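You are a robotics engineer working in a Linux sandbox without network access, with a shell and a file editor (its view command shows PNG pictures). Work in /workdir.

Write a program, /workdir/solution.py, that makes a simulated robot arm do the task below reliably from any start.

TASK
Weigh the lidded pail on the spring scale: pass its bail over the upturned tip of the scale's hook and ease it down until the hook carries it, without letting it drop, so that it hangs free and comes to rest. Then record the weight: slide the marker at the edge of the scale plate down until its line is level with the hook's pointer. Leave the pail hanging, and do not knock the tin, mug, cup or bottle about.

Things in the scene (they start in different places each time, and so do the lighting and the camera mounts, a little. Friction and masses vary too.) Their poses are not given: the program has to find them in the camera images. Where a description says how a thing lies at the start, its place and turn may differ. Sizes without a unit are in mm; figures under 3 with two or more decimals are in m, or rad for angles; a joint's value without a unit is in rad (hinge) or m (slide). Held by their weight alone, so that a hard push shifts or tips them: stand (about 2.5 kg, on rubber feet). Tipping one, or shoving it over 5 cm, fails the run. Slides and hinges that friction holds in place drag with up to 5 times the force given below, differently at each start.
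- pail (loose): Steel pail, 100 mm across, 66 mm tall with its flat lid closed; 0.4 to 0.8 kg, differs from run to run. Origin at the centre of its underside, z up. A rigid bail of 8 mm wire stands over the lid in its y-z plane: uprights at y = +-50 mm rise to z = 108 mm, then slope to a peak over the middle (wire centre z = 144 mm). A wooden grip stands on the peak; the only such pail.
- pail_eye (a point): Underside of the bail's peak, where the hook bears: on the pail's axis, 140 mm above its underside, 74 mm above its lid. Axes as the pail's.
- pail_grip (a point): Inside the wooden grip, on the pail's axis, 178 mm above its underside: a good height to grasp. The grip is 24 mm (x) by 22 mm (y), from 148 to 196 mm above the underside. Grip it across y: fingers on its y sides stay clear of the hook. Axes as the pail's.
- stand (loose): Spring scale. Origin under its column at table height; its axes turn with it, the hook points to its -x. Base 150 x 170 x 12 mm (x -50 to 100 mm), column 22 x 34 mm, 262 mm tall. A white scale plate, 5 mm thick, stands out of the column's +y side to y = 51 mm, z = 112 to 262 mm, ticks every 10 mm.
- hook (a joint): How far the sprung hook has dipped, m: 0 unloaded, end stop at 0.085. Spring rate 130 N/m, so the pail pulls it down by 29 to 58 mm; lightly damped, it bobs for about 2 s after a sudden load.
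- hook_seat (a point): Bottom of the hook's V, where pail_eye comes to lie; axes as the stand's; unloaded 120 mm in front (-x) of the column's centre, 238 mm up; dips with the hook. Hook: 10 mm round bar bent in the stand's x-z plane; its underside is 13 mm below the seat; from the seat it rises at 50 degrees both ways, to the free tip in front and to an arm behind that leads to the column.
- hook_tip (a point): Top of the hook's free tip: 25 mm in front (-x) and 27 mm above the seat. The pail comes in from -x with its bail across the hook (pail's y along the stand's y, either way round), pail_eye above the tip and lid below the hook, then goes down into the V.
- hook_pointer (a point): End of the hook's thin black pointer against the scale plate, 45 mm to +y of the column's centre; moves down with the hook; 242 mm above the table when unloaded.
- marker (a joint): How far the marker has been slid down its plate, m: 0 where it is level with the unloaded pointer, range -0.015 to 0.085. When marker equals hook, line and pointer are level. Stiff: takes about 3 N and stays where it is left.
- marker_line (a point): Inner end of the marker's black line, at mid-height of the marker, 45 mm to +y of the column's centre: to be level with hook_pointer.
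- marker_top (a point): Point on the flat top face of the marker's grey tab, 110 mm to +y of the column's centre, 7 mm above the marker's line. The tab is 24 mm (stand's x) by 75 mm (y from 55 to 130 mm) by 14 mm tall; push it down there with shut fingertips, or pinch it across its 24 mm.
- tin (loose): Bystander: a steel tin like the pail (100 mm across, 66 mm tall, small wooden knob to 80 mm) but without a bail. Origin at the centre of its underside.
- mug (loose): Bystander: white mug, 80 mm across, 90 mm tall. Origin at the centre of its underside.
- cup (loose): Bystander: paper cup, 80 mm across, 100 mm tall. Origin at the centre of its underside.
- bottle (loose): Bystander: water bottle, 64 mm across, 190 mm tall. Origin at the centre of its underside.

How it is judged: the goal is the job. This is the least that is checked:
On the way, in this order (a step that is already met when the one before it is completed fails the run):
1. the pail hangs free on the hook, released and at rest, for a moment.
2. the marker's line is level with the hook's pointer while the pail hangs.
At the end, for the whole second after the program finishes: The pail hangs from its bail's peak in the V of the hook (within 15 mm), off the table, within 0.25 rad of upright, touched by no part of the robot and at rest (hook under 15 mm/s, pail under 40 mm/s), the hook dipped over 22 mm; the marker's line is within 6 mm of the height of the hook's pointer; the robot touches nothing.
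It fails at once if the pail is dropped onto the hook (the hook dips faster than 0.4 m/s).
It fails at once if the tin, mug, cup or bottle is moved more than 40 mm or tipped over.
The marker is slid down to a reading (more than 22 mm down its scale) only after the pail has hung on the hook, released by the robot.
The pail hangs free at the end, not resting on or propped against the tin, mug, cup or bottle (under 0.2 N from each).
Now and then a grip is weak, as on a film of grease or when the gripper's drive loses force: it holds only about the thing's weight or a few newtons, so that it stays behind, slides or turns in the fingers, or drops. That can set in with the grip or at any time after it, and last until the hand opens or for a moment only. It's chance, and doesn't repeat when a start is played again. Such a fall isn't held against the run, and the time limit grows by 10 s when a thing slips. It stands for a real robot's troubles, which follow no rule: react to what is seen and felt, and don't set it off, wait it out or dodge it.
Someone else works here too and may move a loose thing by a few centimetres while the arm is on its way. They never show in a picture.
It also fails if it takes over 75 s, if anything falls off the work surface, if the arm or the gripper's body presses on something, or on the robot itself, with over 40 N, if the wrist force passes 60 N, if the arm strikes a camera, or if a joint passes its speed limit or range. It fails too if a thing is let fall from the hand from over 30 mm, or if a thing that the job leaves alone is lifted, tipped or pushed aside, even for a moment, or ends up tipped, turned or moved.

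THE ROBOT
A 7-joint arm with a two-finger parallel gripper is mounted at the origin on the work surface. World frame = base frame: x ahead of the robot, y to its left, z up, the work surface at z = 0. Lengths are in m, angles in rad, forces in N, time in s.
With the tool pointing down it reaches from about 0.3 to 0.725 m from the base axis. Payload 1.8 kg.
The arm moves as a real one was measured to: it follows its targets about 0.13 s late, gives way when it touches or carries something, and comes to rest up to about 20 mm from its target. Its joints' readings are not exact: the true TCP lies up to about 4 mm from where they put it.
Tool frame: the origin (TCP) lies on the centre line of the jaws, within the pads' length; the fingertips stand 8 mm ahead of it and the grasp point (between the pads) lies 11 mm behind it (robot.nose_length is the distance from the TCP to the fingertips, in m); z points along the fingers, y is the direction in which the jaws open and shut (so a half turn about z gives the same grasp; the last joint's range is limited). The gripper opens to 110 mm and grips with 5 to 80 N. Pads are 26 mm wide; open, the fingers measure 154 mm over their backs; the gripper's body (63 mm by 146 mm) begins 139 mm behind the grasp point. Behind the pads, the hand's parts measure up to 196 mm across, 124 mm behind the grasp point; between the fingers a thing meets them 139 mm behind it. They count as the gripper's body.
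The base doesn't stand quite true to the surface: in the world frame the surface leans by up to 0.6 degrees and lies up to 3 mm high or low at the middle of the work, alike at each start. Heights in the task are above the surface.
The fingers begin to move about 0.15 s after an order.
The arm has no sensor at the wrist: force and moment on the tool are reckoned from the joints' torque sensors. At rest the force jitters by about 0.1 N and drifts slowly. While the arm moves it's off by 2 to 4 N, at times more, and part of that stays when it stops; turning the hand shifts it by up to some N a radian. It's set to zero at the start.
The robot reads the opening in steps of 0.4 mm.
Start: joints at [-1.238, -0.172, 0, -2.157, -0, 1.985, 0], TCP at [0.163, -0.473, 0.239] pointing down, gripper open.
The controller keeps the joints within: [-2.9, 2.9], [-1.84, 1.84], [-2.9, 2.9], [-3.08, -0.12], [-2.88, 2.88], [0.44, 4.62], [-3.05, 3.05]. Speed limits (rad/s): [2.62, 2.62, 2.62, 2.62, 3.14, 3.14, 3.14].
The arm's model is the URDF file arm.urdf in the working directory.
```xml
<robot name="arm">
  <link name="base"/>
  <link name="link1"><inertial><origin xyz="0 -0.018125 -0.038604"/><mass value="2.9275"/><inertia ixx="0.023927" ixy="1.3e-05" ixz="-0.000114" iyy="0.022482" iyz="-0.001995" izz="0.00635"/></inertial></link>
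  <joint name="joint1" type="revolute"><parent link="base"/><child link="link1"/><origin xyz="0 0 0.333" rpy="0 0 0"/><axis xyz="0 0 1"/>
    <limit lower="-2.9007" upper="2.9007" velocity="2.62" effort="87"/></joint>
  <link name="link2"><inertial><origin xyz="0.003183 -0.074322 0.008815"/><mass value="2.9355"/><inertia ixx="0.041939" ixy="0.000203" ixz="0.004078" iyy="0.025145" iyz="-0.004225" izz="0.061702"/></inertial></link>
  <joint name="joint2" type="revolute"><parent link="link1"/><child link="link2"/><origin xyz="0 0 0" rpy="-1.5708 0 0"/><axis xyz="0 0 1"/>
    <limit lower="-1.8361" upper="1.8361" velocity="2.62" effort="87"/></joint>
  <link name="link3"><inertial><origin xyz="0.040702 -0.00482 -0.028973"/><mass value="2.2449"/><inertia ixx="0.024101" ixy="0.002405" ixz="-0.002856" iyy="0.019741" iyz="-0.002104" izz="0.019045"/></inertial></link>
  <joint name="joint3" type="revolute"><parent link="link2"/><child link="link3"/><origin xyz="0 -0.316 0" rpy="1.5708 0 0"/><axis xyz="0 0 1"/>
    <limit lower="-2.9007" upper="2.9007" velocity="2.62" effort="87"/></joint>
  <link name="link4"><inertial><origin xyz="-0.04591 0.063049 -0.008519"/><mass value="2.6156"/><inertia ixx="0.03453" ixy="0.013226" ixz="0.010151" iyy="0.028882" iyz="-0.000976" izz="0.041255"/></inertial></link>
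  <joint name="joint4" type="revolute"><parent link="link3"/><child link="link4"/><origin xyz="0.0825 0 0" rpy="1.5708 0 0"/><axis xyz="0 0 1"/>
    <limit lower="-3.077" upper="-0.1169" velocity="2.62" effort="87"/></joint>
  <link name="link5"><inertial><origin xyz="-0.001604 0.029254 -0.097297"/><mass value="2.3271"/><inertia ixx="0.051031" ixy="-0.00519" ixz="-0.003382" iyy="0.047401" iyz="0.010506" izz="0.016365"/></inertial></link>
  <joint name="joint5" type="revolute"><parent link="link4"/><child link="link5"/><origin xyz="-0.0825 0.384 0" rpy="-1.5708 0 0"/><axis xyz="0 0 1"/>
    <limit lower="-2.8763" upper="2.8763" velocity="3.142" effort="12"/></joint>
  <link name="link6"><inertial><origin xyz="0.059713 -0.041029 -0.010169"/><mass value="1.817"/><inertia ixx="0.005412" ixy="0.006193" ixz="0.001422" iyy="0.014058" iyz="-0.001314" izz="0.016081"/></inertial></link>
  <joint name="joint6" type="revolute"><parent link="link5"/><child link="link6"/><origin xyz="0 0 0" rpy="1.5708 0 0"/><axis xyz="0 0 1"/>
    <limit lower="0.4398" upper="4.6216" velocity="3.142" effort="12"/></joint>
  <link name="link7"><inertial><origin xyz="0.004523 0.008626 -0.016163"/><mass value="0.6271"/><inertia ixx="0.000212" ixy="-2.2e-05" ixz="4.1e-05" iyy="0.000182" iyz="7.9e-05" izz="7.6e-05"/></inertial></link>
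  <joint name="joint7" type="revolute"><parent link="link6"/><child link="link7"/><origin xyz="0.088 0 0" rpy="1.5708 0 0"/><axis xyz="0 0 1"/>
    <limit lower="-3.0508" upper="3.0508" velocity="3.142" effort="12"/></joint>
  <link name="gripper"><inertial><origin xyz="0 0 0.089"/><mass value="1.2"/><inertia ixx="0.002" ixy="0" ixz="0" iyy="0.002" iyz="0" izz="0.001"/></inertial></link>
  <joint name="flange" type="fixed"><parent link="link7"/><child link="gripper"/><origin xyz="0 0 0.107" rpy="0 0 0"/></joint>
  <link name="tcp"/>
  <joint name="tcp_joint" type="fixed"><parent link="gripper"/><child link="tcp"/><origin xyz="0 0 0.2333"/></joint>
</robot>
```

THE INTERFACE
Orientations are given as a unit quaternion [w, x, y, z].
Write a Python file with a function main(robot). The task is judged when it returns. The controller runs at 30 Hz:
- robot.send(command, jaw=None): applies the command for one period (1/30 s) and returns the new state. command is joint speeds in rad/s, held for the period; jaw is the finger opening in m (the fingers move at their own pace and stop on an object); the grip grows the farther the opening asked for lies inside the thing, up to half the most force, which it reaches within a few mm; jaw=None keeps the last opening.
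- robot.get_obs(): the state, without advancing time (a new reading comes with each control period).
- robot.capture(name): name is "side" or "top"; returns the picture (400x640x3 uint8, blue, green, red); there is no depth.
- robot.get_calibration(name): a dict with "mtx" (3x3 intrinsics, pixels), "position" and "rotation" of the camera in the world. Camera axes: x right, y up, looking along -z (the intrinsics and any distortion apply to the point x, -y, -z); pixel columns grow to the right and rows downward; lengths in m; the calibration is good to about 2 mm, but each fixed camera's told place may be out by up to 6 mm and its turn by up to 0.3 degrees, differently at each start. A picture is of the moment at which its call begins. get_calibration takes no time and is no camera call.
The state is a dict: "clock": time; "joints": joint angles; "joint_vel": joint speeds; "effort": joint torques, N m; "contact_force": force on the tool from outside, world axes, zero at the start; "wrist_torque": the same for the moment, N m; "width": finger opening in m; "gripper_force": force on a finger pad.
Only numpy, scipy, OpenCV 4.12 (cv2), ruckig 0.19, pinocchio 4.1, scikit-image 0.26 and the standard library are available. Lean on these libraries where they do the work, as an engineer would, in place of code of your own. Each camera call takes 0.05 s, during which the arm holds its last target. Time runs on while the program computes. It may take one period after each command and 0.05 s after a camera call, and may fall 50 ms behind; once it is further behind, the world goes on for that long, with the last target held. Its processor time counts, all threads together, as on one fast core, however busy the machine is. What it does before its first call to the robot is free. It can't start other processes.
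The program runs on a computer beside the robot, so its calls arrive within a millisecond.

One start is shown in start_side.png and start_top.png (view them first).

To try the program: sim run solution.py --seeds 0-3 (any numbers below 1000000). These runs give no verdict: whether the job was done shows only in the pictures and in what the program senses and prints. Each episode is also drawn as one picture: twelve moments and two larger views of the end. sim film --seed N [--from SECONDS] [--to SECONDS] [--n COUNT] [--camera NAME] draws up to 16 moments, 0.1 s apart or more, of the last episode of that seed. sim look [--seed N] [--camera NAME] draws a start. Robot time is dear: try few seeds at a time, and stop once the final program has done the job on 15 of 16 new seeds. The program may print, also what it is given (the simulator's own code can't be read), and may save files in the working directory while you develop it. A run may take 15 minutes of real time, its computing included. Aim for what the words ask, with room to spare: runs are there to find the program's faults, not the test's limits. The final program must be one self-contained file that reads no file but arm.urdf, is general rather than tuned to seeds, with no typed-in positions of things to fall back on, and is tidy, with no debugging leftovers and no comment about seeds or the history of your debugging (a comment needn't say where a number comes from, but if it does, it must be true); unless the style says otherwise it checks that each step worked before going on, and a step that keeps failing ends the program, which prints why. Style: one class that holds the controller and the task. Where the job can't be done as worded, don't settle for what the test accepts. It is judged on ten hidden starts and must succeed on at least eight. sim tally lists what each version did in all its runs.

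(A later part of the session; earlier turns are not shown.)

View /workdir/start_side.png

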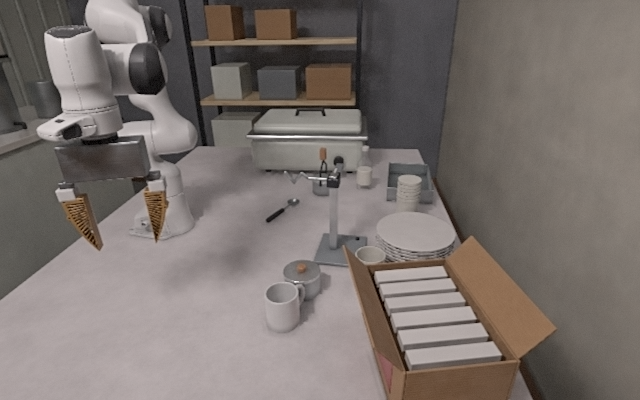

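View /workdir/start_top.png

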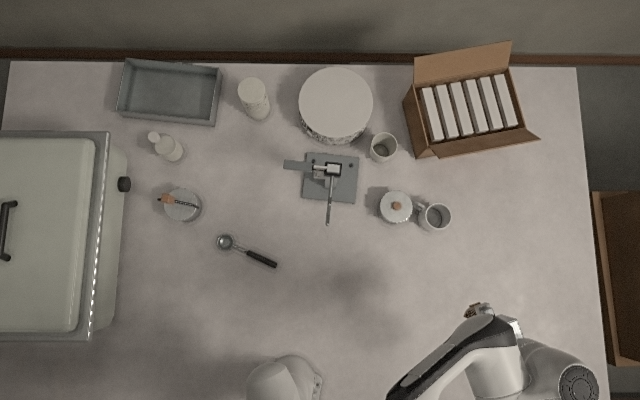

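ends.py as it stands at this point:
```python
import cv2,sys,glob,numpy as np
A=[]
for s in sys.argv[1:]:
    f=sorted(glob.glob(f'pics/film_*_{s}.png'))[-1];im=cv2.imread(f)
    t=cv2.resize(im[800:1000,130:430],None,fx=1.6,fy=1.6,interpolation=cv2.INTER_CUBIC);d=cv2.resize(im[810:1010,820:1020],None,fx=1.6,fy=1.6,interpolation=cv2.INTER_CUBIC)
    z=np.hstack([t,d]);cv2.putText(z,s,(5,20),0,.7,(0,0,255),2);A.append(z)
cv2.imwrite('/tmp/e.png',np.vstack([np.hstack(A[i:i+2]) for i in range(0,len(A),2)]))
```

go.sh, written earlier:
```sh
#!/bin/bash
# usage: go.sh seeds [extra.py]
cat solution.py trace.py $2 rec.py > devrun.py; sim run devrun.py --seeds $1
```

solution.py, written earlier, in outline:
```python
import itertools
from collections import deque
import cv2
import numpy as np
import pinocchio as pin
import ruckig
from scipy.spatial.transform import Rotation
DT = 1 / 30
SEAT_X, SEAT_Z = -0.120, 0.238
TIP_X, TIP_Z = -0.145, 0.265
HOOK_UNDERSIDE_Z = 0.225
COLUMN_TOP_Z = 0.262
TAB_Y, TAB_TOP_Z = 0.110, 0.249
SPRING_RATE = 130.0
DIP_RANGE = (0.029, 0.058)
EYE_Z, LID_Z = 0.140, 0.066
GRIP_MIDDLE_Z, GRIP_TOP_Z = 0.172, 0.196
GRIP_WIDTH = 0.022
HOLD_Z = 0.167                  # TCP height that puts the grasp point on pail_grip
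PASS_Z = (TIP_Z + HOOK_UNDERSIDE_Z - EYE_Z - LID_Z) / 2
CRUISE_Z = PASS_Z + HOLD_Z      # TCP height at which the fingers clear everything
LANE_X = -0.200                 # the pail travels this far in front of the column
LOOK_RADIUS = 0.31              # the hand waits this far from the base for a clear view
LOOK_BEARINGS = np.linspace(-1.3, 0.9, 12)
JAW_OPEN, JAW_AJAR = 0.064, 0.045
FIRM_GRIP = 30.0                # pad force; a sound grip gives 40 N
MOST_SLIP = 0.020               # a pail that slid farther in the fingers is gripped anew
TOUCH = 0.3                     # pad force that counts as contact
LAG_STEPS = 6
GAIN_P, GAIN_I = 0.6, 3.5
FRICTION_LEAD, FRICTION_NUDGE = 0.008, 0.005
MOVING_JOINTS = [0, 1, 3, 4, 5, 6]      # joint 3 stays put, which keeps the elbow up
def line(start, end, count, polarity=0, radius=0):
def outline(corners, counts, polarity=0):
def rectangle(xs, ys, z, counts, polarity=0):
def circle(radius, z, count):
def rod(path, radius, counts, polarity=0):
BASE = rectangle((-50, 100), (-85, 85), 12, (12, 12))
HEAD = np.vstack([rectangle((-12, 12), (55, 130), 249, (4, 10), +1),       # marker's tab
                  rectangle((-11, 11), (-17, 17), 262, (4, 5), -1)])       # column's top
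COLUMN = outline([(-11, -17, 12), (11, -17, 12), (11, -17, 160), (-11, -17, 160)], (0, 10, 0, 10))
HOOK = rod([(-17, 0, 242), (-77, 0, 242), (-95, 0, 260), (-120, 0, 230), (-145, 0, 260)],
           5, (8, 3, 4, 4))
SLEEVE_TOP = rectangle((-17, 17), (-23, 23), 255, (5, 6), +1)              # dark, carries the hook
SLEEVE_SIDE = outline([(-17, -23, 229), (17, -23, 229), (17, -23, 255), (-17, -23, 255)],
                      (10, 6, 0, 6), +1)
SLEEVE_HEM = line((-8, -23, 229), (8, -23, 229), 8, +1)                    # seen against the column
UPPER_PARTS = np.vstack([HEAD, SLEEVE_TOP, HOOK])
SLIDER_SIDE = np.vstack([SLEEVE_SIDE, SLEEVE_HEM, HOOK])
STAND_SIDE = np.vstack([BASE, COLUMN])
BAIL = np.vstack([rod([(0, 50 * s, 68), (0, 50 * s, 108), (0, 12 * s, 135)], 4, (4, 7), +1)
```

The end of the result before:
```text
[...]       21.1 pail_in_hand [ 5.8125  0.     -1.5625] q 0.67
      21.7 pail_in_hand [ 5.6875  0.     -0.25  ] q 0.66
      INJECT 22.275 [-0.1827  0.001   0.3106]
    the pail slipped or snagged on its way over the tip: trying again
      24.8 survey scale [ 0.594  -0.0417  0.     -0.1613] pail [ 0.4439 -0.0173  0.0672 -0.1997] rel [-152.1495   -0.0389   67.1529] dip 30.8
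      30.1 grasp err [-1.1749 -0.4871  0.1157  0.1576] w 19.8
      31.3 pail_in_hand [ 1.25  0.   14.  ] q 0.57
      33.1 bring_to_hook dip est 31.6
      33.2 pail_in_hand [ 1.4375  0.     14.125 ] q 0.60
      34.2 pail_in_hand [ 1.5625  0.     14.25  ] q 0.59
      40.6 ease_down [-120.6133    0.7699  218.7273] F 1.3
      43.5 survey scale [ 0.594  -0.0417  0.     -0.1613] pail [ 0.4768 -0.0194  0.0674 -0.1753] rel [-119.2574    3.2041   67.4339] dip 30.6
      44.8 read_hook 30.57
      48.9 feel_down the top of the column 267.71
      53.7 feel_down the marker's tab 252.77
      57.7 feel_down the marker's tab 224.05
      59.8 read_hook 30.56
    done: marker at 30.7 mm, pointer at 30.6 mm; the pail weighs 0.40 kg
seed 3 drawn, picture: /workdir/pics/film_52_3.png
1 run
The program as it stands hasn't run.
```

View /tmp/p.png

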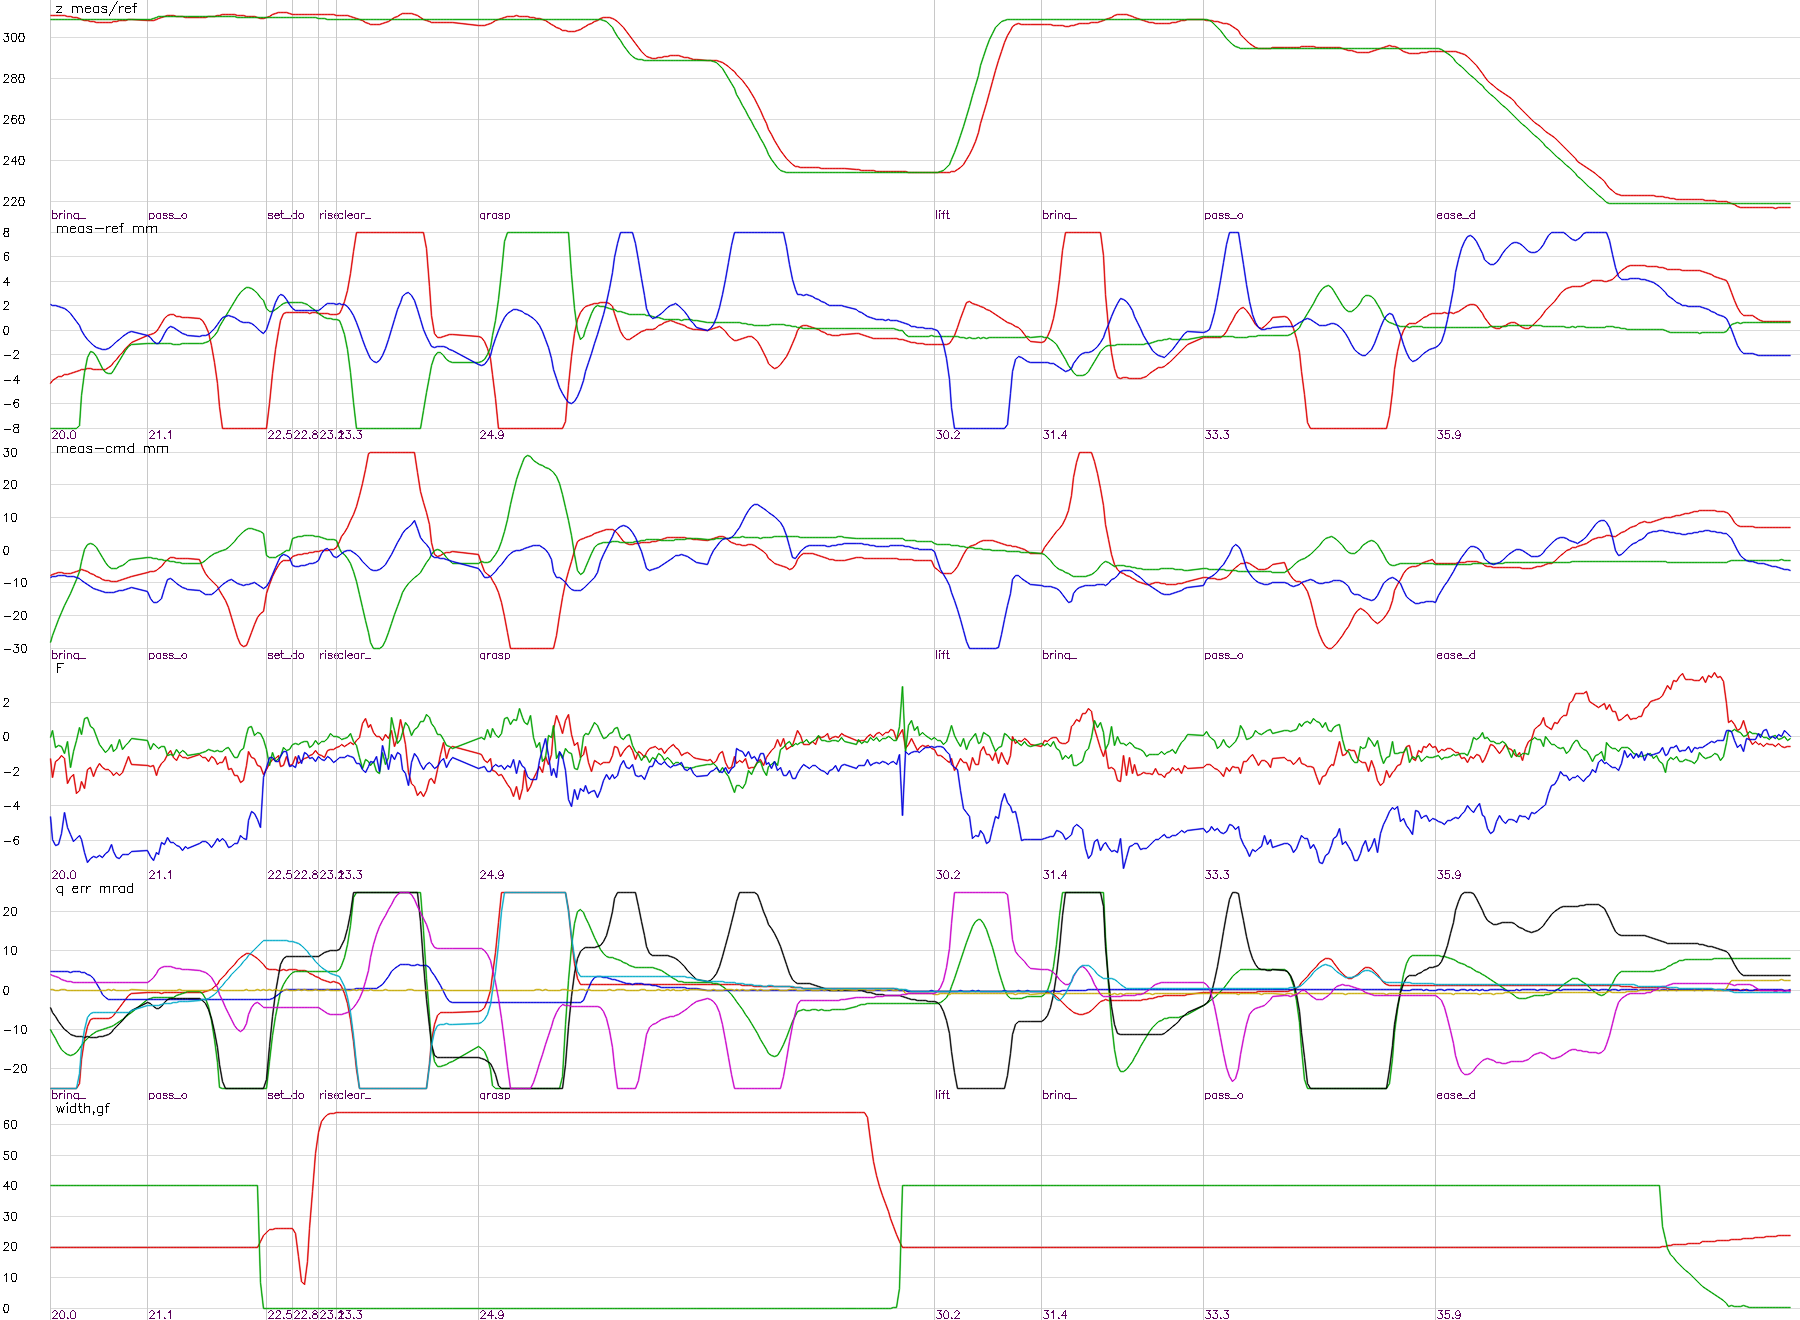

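```bash
cd /workdir; cat > fH.py <<'E'

_po=PailWeigher.pass_over_tip;_n=[0]
def _p(self):
    _n[0]+=1
    if _n[0]>1: return _po(self)
    for x,z in((-.178,CRUISE_Z),(-.178,HOLD_Z+.02),(-.112,HOLD_Z+.02),(-.112,HOLD_Z)): self.move(offset(self.scale,x,0,z),.15);self.wait(.3)
    self.way_back.clear();raise RuntimeError('TEST: stood under the hook')
PailWeigher.pass_over_tip=_p
E
cat solution.py trace.py fH.py rec.py > devH.py; sim run devH.py --seeds 3; sim tally | tail -3;  python3 plot.py 7fe6f3 30 44
```

View /tmp/p.png

```text
seed 3: ran (69.1 s, 0.77 s of it while the program computed)
  peaks (forces smoothed over 0.04 s; joint_speed as a share of its limit): {'wrist_N': 5.99, 'joint_speed': 0.56}; upsets: ['pail was moved 25 mm at 5.0 s']
  printed:
    ID 7fe6f3
      0.2 survey scale [ 0.594  -0.0417  0.     -0.1613] pail [ 0.5694 -0.2605  0.      0.73  ] rel [  10.8273 -219.9658    0.    ] dip 0.0
    the pail has been moved: trying again
      9.7 survey scale [ 0.594  -0.0417  0.     -0.1613] pail [ 0.5569 -0.2398  0.      0.7244] rel [  -4.8142 -201.5523    0.    ] dip 0.0
      15.8 grasp err [-0.0991  0.4152  0.7468  0.1569] w 20.2
      17.4 pail_in_hand [ 5.125   0.     -3.4375] q 0.63
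      21.2 bring_to_hook dip est 29.4
    TEST: stood under the hook: trying again
      29.1 survey scale [ 0.594  -0.0417  0.     -0.1613] pail [ 0.4887 -0.0259  0.     -0.1728] rel [-106.4916   -1.3525    0.    ] dip -0.0
      34.8 grasp err [ 0.2334 -0.0172  0.8178  0.2547] w 19.8
      39.3 pail_in_hand [0.125 0.    0.375] q 0.63
      41.3 bring_to_hook dip est 27.6
      41.4 pail_in_hand [0.125  0.     0.5625] q 0.66
      42.0 pail_in_hand [-0.5   0.    0.75] q 0.65
      48.6 ease_down [-117.7316    0.4913  235.1692] F -0.6
      51.5 survey scale [ 0.594  -0.0417  0.     -0.1613] pail [ 0.4775 -0.0196  0.0674 -0.1635] rel [-118.5474    3.1223   67.3649] dip 30.6
      52.7 read_hook 30.62
      56.8 feel_down the top of the column 267.98
      61.6 feel_down the marker's tab 252.66
      65.7 feel_down the marker's tab 224.24
      67.8 read_hook 30.59
    done: marker at 30.7 mm, pointer at 30.6 mm; the pail weighs 0.41 kg
seed 3 drawn, picture: /workdir/pics/film_53_3.png
1 run
version 15, devC.py: 1 runs, on seeds 3; peak wrist force 6 N, highest fall 18 mm, largest shift of a thing to be left alone 0 mm
version 16, devH.py: 1 runs, on seeds 3; peak wrist force 6 N, highest fall 0 mm, largest shift of a thing to be left alone 0 mm
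The program as it stands hasn't run.
```

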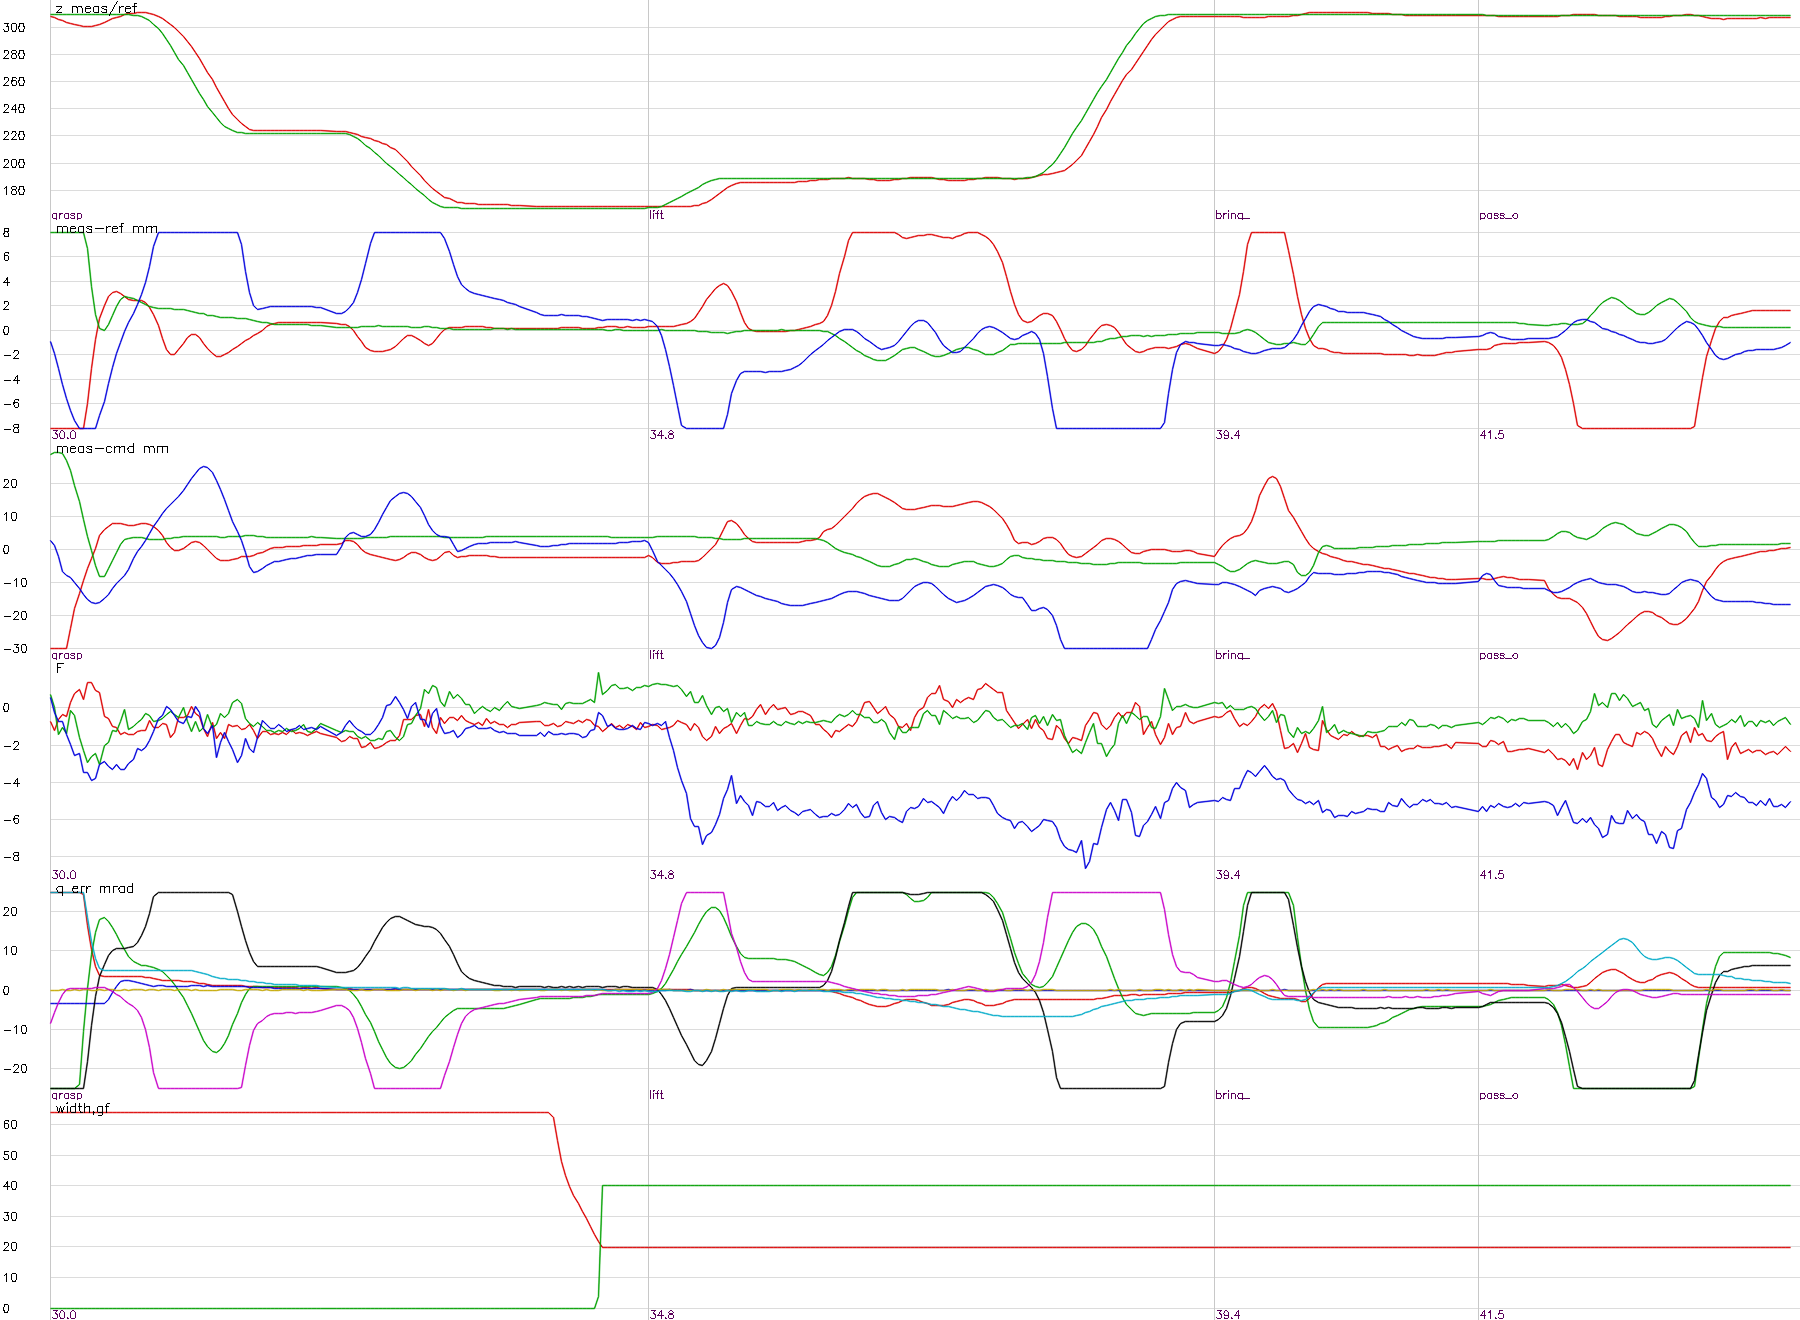

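```bash
cd /workdir; for r in 200-203 204-207; do sim run solution.py --seeds $r | grep -vE "drawn|printed"; done; python3 ends.py $(seq 200 207)
```

View /tmp/e.png

```text
seed 200: ran (41.06 s, 0.61 s of it while the program computed)
  peaks (forces smoothed over 0.04 s; joint_speed as a share of its limit): {'wrist_N': 8.92, 'joint_speed': 0.49}
    done: marker at 50.5 mm, pointer at 50.9 mm; the pail weighs 0.68 kg
seed 201: ran (41.48 s, 0.63 s of it while the program computed)
  peaks (forces smoothed over 0.04 s; joint_speed as a share of its limit): {'wrist_N': 12.47, 'joint_speed': 0.52}
    done: marker at 53.5 mm, pointer at 54.4 mm; the pail weighs 0.72 kg
seed 202: ran (44.07 s, 0.38 s of it while the program computed)
  peaks (forces smoothed over 0.04 s; joint_speed as a share of its limit): {'wrist_N': 11.85, 'joint_speed': 0.5}
    done: marker at 49.1 mm, pointer at 48.4 mm; the pail weighs 0.64 kg
seed 203: ran (43.6 s, 0.65 s of it while the program computed)
  peaks (forces smoothed over 0.04 s; joint_speed as a share of its limit): {'wrist_N': 7.71, 'joint_speed': 0.5}; upsets: ['pail was moved 23 mm at 7.0 s']
    done: marker at 39.7 mm, pointer at 40.2 mm; the pail weighs 0.53 kg
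4 run
seed 204: ran (45.31 s, 0.62 s of it while the program computed)
  peaks (forces smoothed over 0.04 s; joint_speed as a share of its limit): {'wrist_N': 10.31, 'joint_speed': 0.5}
    done: marker at 41.5 mm, pointer at 41.2 mm; the pail weighs 0.55 kg
seed 205: ran (51.51 s, 0.49 s of it while the program computed)
  peaks (forces smoothed over 0.04 s; joint_speed as a share of its limit): {'wrist_N': 8.34, 'joint_speed': 0.51}; upsets: ['pail was moved 21 mm at 5.3 s']
    a finger met something on the way down to the pail: trying again
    the grip is weak: gripping again
    done: marker at 42.3 mm, pointer at 42.3 mm; the pail weighs 0.56 kg
seed 206: ran (50.44 s, 0.76 s of it while the program computed)
  peaks (forces smoothed over 0.04 s; joint_speed as a share of its limit): {'wrist_N': 11.01, 'joint_speed': 0.53}; upsets: ['pail was moved 22 mm at 6.9 s']
    the pail has been moved: trying again
    done: marker at 53.4 mm, pointer at 54.3 mm; the pail weighs 0.72 kg
seed 207: ran (49.12 s, 0.57 s of it while the program computed)
  peaks (forces smoothed over 0.04 s; joint_speed as a share of its limit): {'wrist_N': 12.68, 'joint_speed': 0.58}; upsets: ['pail was moved 16 mm at 4.8 s']
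    the pail has been moved: trying again
    done: marker at 31.3 mm, pointer at 32.3 mm; the pail weighs 0.43 kg
4 run
```

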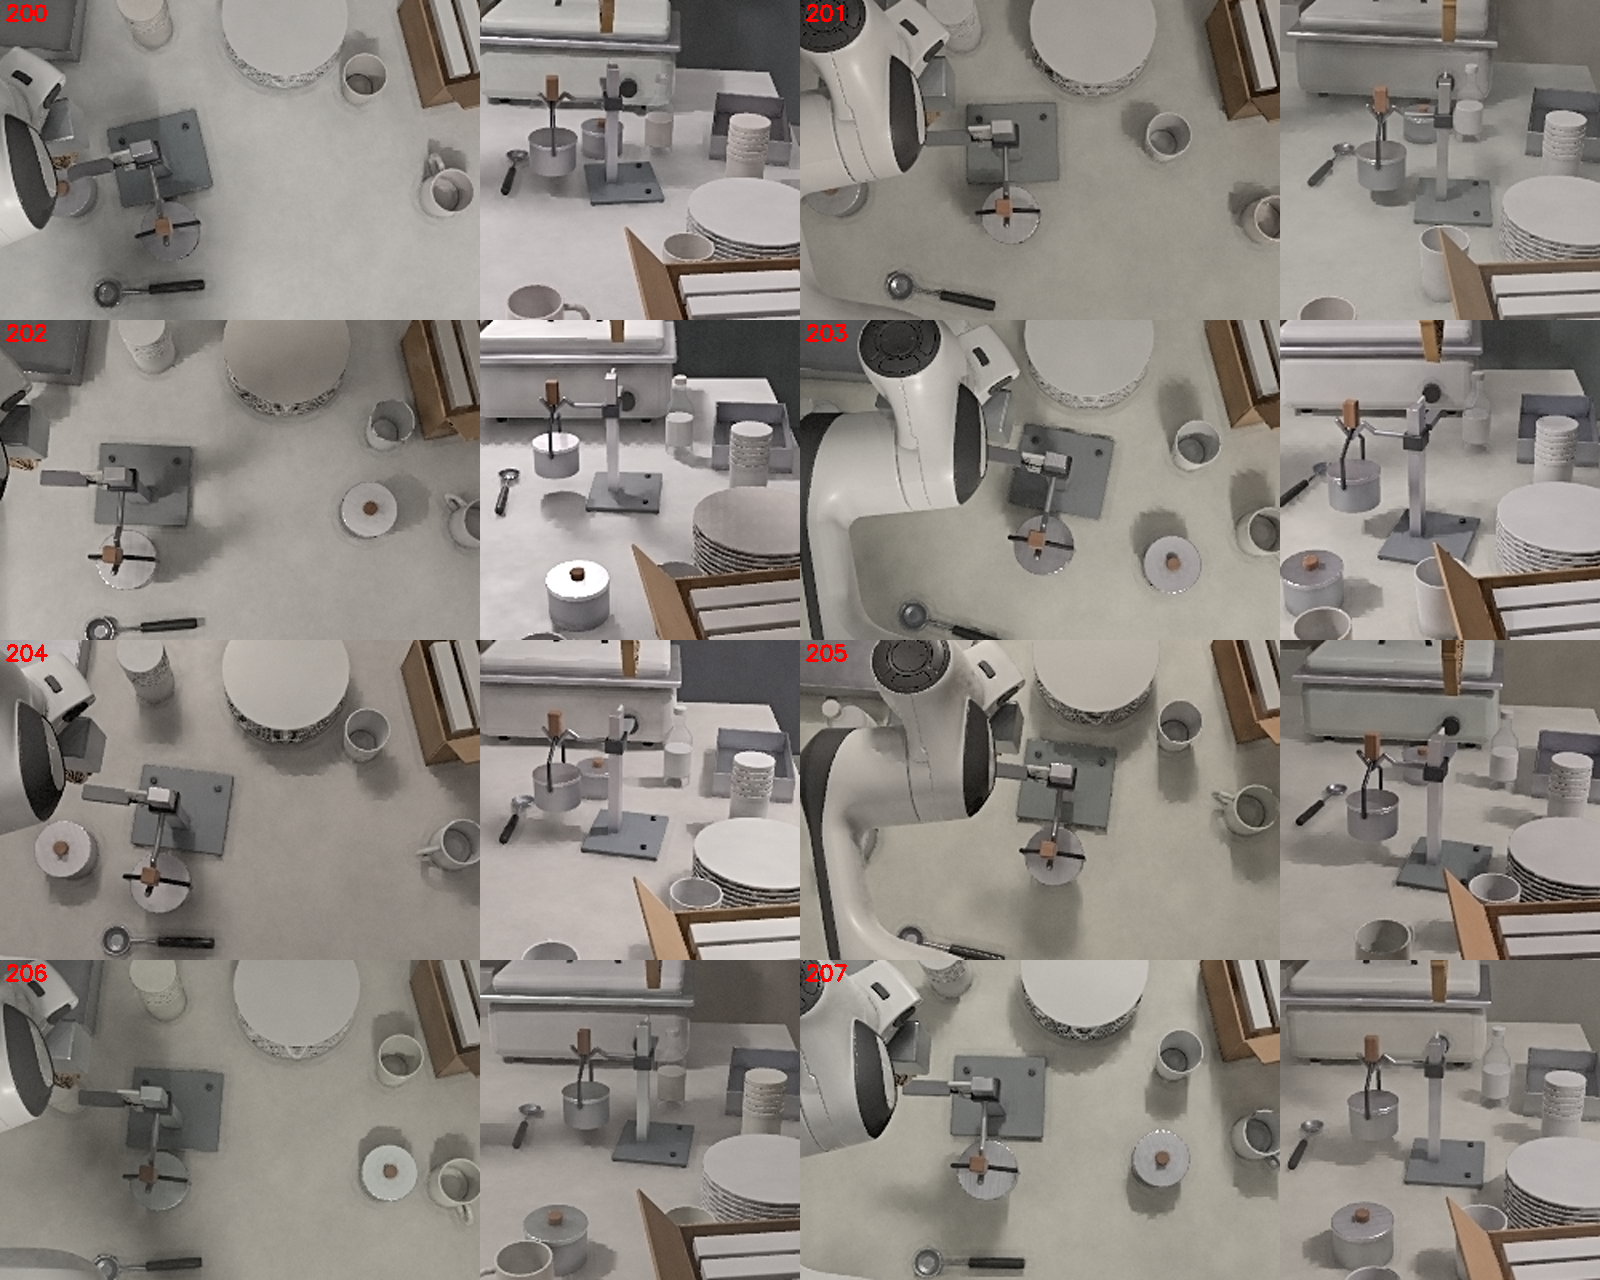

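```bash
cd /workdir; for r in 208-211 212-215; do sim run solution.py --seeds $r | grep -vE "drawn|printed"; done; python3 ends.py $(seq 208 215); sim tally | tail -1; grep -nE "seed|open\(|debug" solution.py; wc -l solution.py
```

View /tmp/e.png

```text
seed 208: ran (42.08 s, 0.81 s of it while the program computed)
  peaks (forces smoothed over 0.04 s; joint_speed as a share of its limit): {'wrist_N': 5.49, 'joint_speed': 0.51}
    a finger met something on the way down to the pail: trying again
    a finger met something on the way down to the pail: trying again
    a finger met something on the way down to the pail: trying again
    a finger met something on the way down to the pail: trying again
    a finger met something on the way down to the pail: trying again
    giving up: the pail could not be hung in the hook's V
seed 209: ran (45.76 s, 0.38 s of it while the program computed)
  peaks (forces smoothed over 0.04 s; joint_speed as a share of its limit): {'wrist_N': 11.86, 'joint_speed': 0.53}
    done: marker at 55.6 mm, pointer at 55.1 mm; the pail weighs 0.73 kg
seed 210: ran (51.29 s, 0.57 s of it while the program computed)
  peaks (forces smoothed over 0.04 s; joint_speed as a share of its limit): {'wrist_N': 7.18, 'joint_speed': 0.53}; upsets: ['pail was moved 23 mm at 6.5 s']
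    the pail has been moved: trying again
    done: marker at 38.5 mm, pointer at 38.7 mm; the pail weighs 0.51 kg
seed 211: ran (54.16 s, 0.54 s of it while the program computed)
  peaks (forces smoothed over 0.04 s; joint_speed as a share of its limit): {'wrist_N': 8.01, 'joint_speed': 0.59}; upsets: ['pail was moved 22 mm at 6.1 s']
    the pail has been moved: trying again
    done: marker at 44.2 mm, pointer at 44.2 mm; the pail weighs 0.59 kg
4 run
seed 212: ran (44.39 s, 0.47 s of it while the program computed)
  peaks (forces smoothed over 0.04 s; joint_speed as a share of its limit): {'wrist_N': 12.51, 'joint_speed': 0.51}
    done: marker at 49.9 mm, pointer at 49.1 mm; the pail weighs 0.65 kg
seed 213: ran (40.13 s, 0.47 s of it while the program computed)
  peaks (forces smoothed over 0.04 s; joint_speed as a share of its limit): {'wrist_N': 6.1, 'joint_speed': 0.52}
    done: marker at 30.2 mm, pointer at 30.2 mm; the pail weighs 0.40 kg
seed 214: ran (48.21 s, 0.46 s of it while the program computed)
  peaks (forces smoothed over 0.04 s; joint_speed as a share of its limit): {'wrist_N': 12.54, 'joint_speed': 0.52}; upsets: ['pail was moved 24 mm at 4.6 s']
    the pail has been moved: trying again
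    done: marker at 52.7 mm, pointer at 53.5 mm; the pail weighs 0.71 kg
seed 215: ran (46.23 s, 0.47 s of it while the program computed)
  peaks (forces smoothed over 0.04 s; joint_speed as a share of its limit): {'wrist_N': 7.95, 'joint_speed': 0.51}; upsets: ['pail was moved 25 mm at 4.4 s']
    the pail has been moved: trying again
    done: marker at 43.9 mm, pointer at 44.0 mm; the pail weighs 0.58 kg
4 run
version 17, solution.py as it stands: 16 runs, on seeds 200-215; peak wrist force 13 N, highest fall 0 mm, largest shift of a thing to be left alone 0 mm
717 solution.py
```

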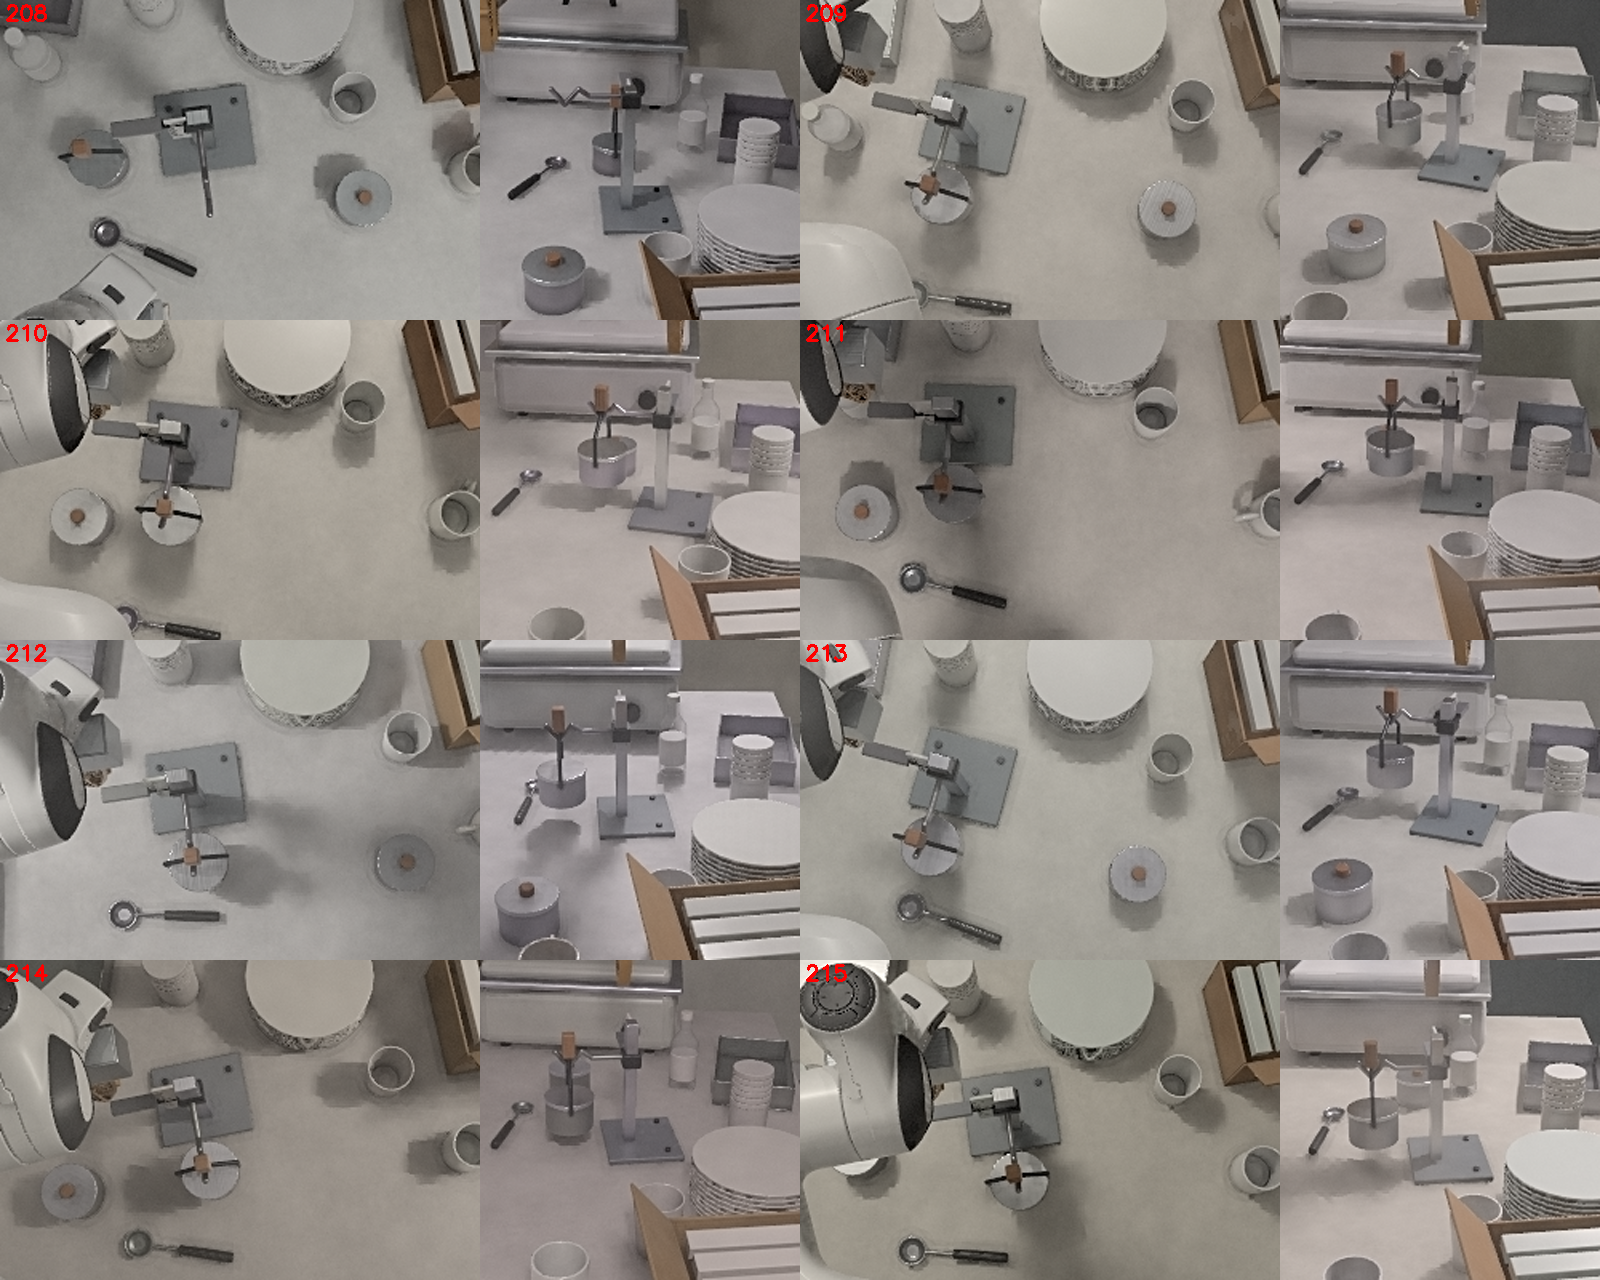

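```bash
cd /workdir; sim film --seed 208 --from 4.4 --to 6.2 --n 4 --camera top; f=$(ls -t pics/part*208.png | head -1); python3 - <<E
import cv2,glob,numpy as np,dev
from solution import *
im=cv2.imread("$f");print(im.shape)
h,w=im.shape[:2];cv2.imwrite('/tmp/a.png',cv2.resize(im,None,fx=1.5,fy=1.5,interpolation=cv2.INTER_CUBIC))
E
sim look --seed 208 --camera top; python3 - <<'E'
import cv2,numpy as np,dev
from solution import *
im=cv2.imread('pics/look_208.png').astype('f');print(im.shape)
for i in (0,1,4):
    T=camera_from(dev.load(i)['top_cal']);s=find_scale(T,im)[0];p=find_pail(T,im,0)[0];print(relative(s,p)*1e3,p[3]-s[3])
E
mkdir -p dev; mv cap.py chk*.py dev?.py devrun.py dev.py ends.py exp*.py f[A-H].py go.sh ident.py off.py per.py plot.py probe.py rec.py trace.py tune*.py data logs dev/; rm -rf __pycache__; ls; sim tally | tail -1
```

View /tmp/a.png

```text
picture: /workdir/pics/part_2_208.png
(900, 1200, 3)
picture: /workdir/pics/look_2.png
arm.urdf
dev
pics
solution.py
start_side.png
start_top.png
version 17, solution.py as it stands: 16 runs, on seeds 200-215; peak wrist force 13 N, highest fall 0 mm, largest shift of a thing to be left alone 0 mm
[ WARN:0@0.935] global loadsave.cpp:275 findDecoder imread_('pics/look_208.png'): can't open/read file: check file path/integrity
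Traceback (most recent call last):
  File "<stdin>", line 3, in <module>
AttributeError: 'NoneType' object has no attribute 'astype'
```

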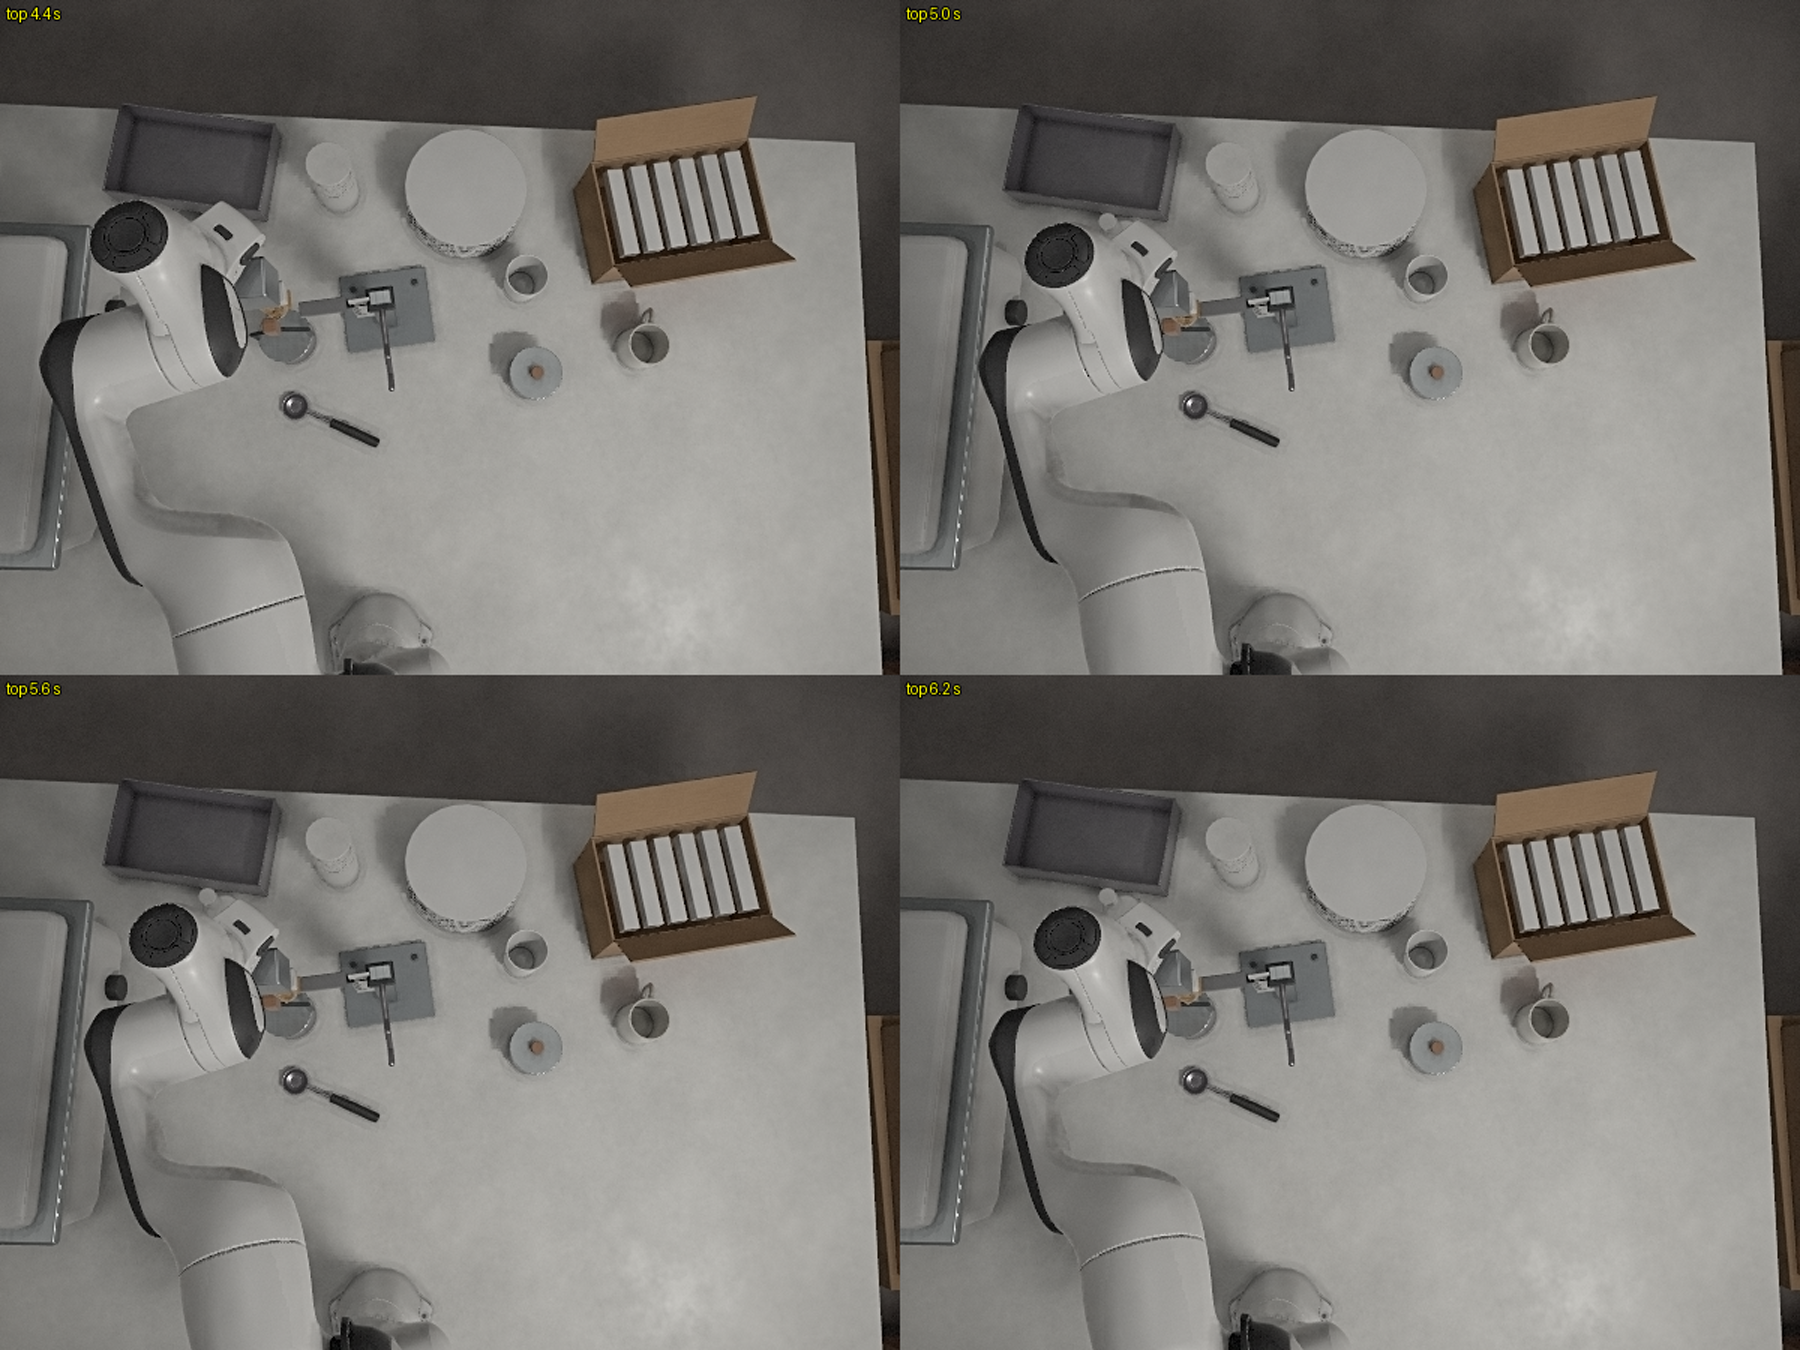

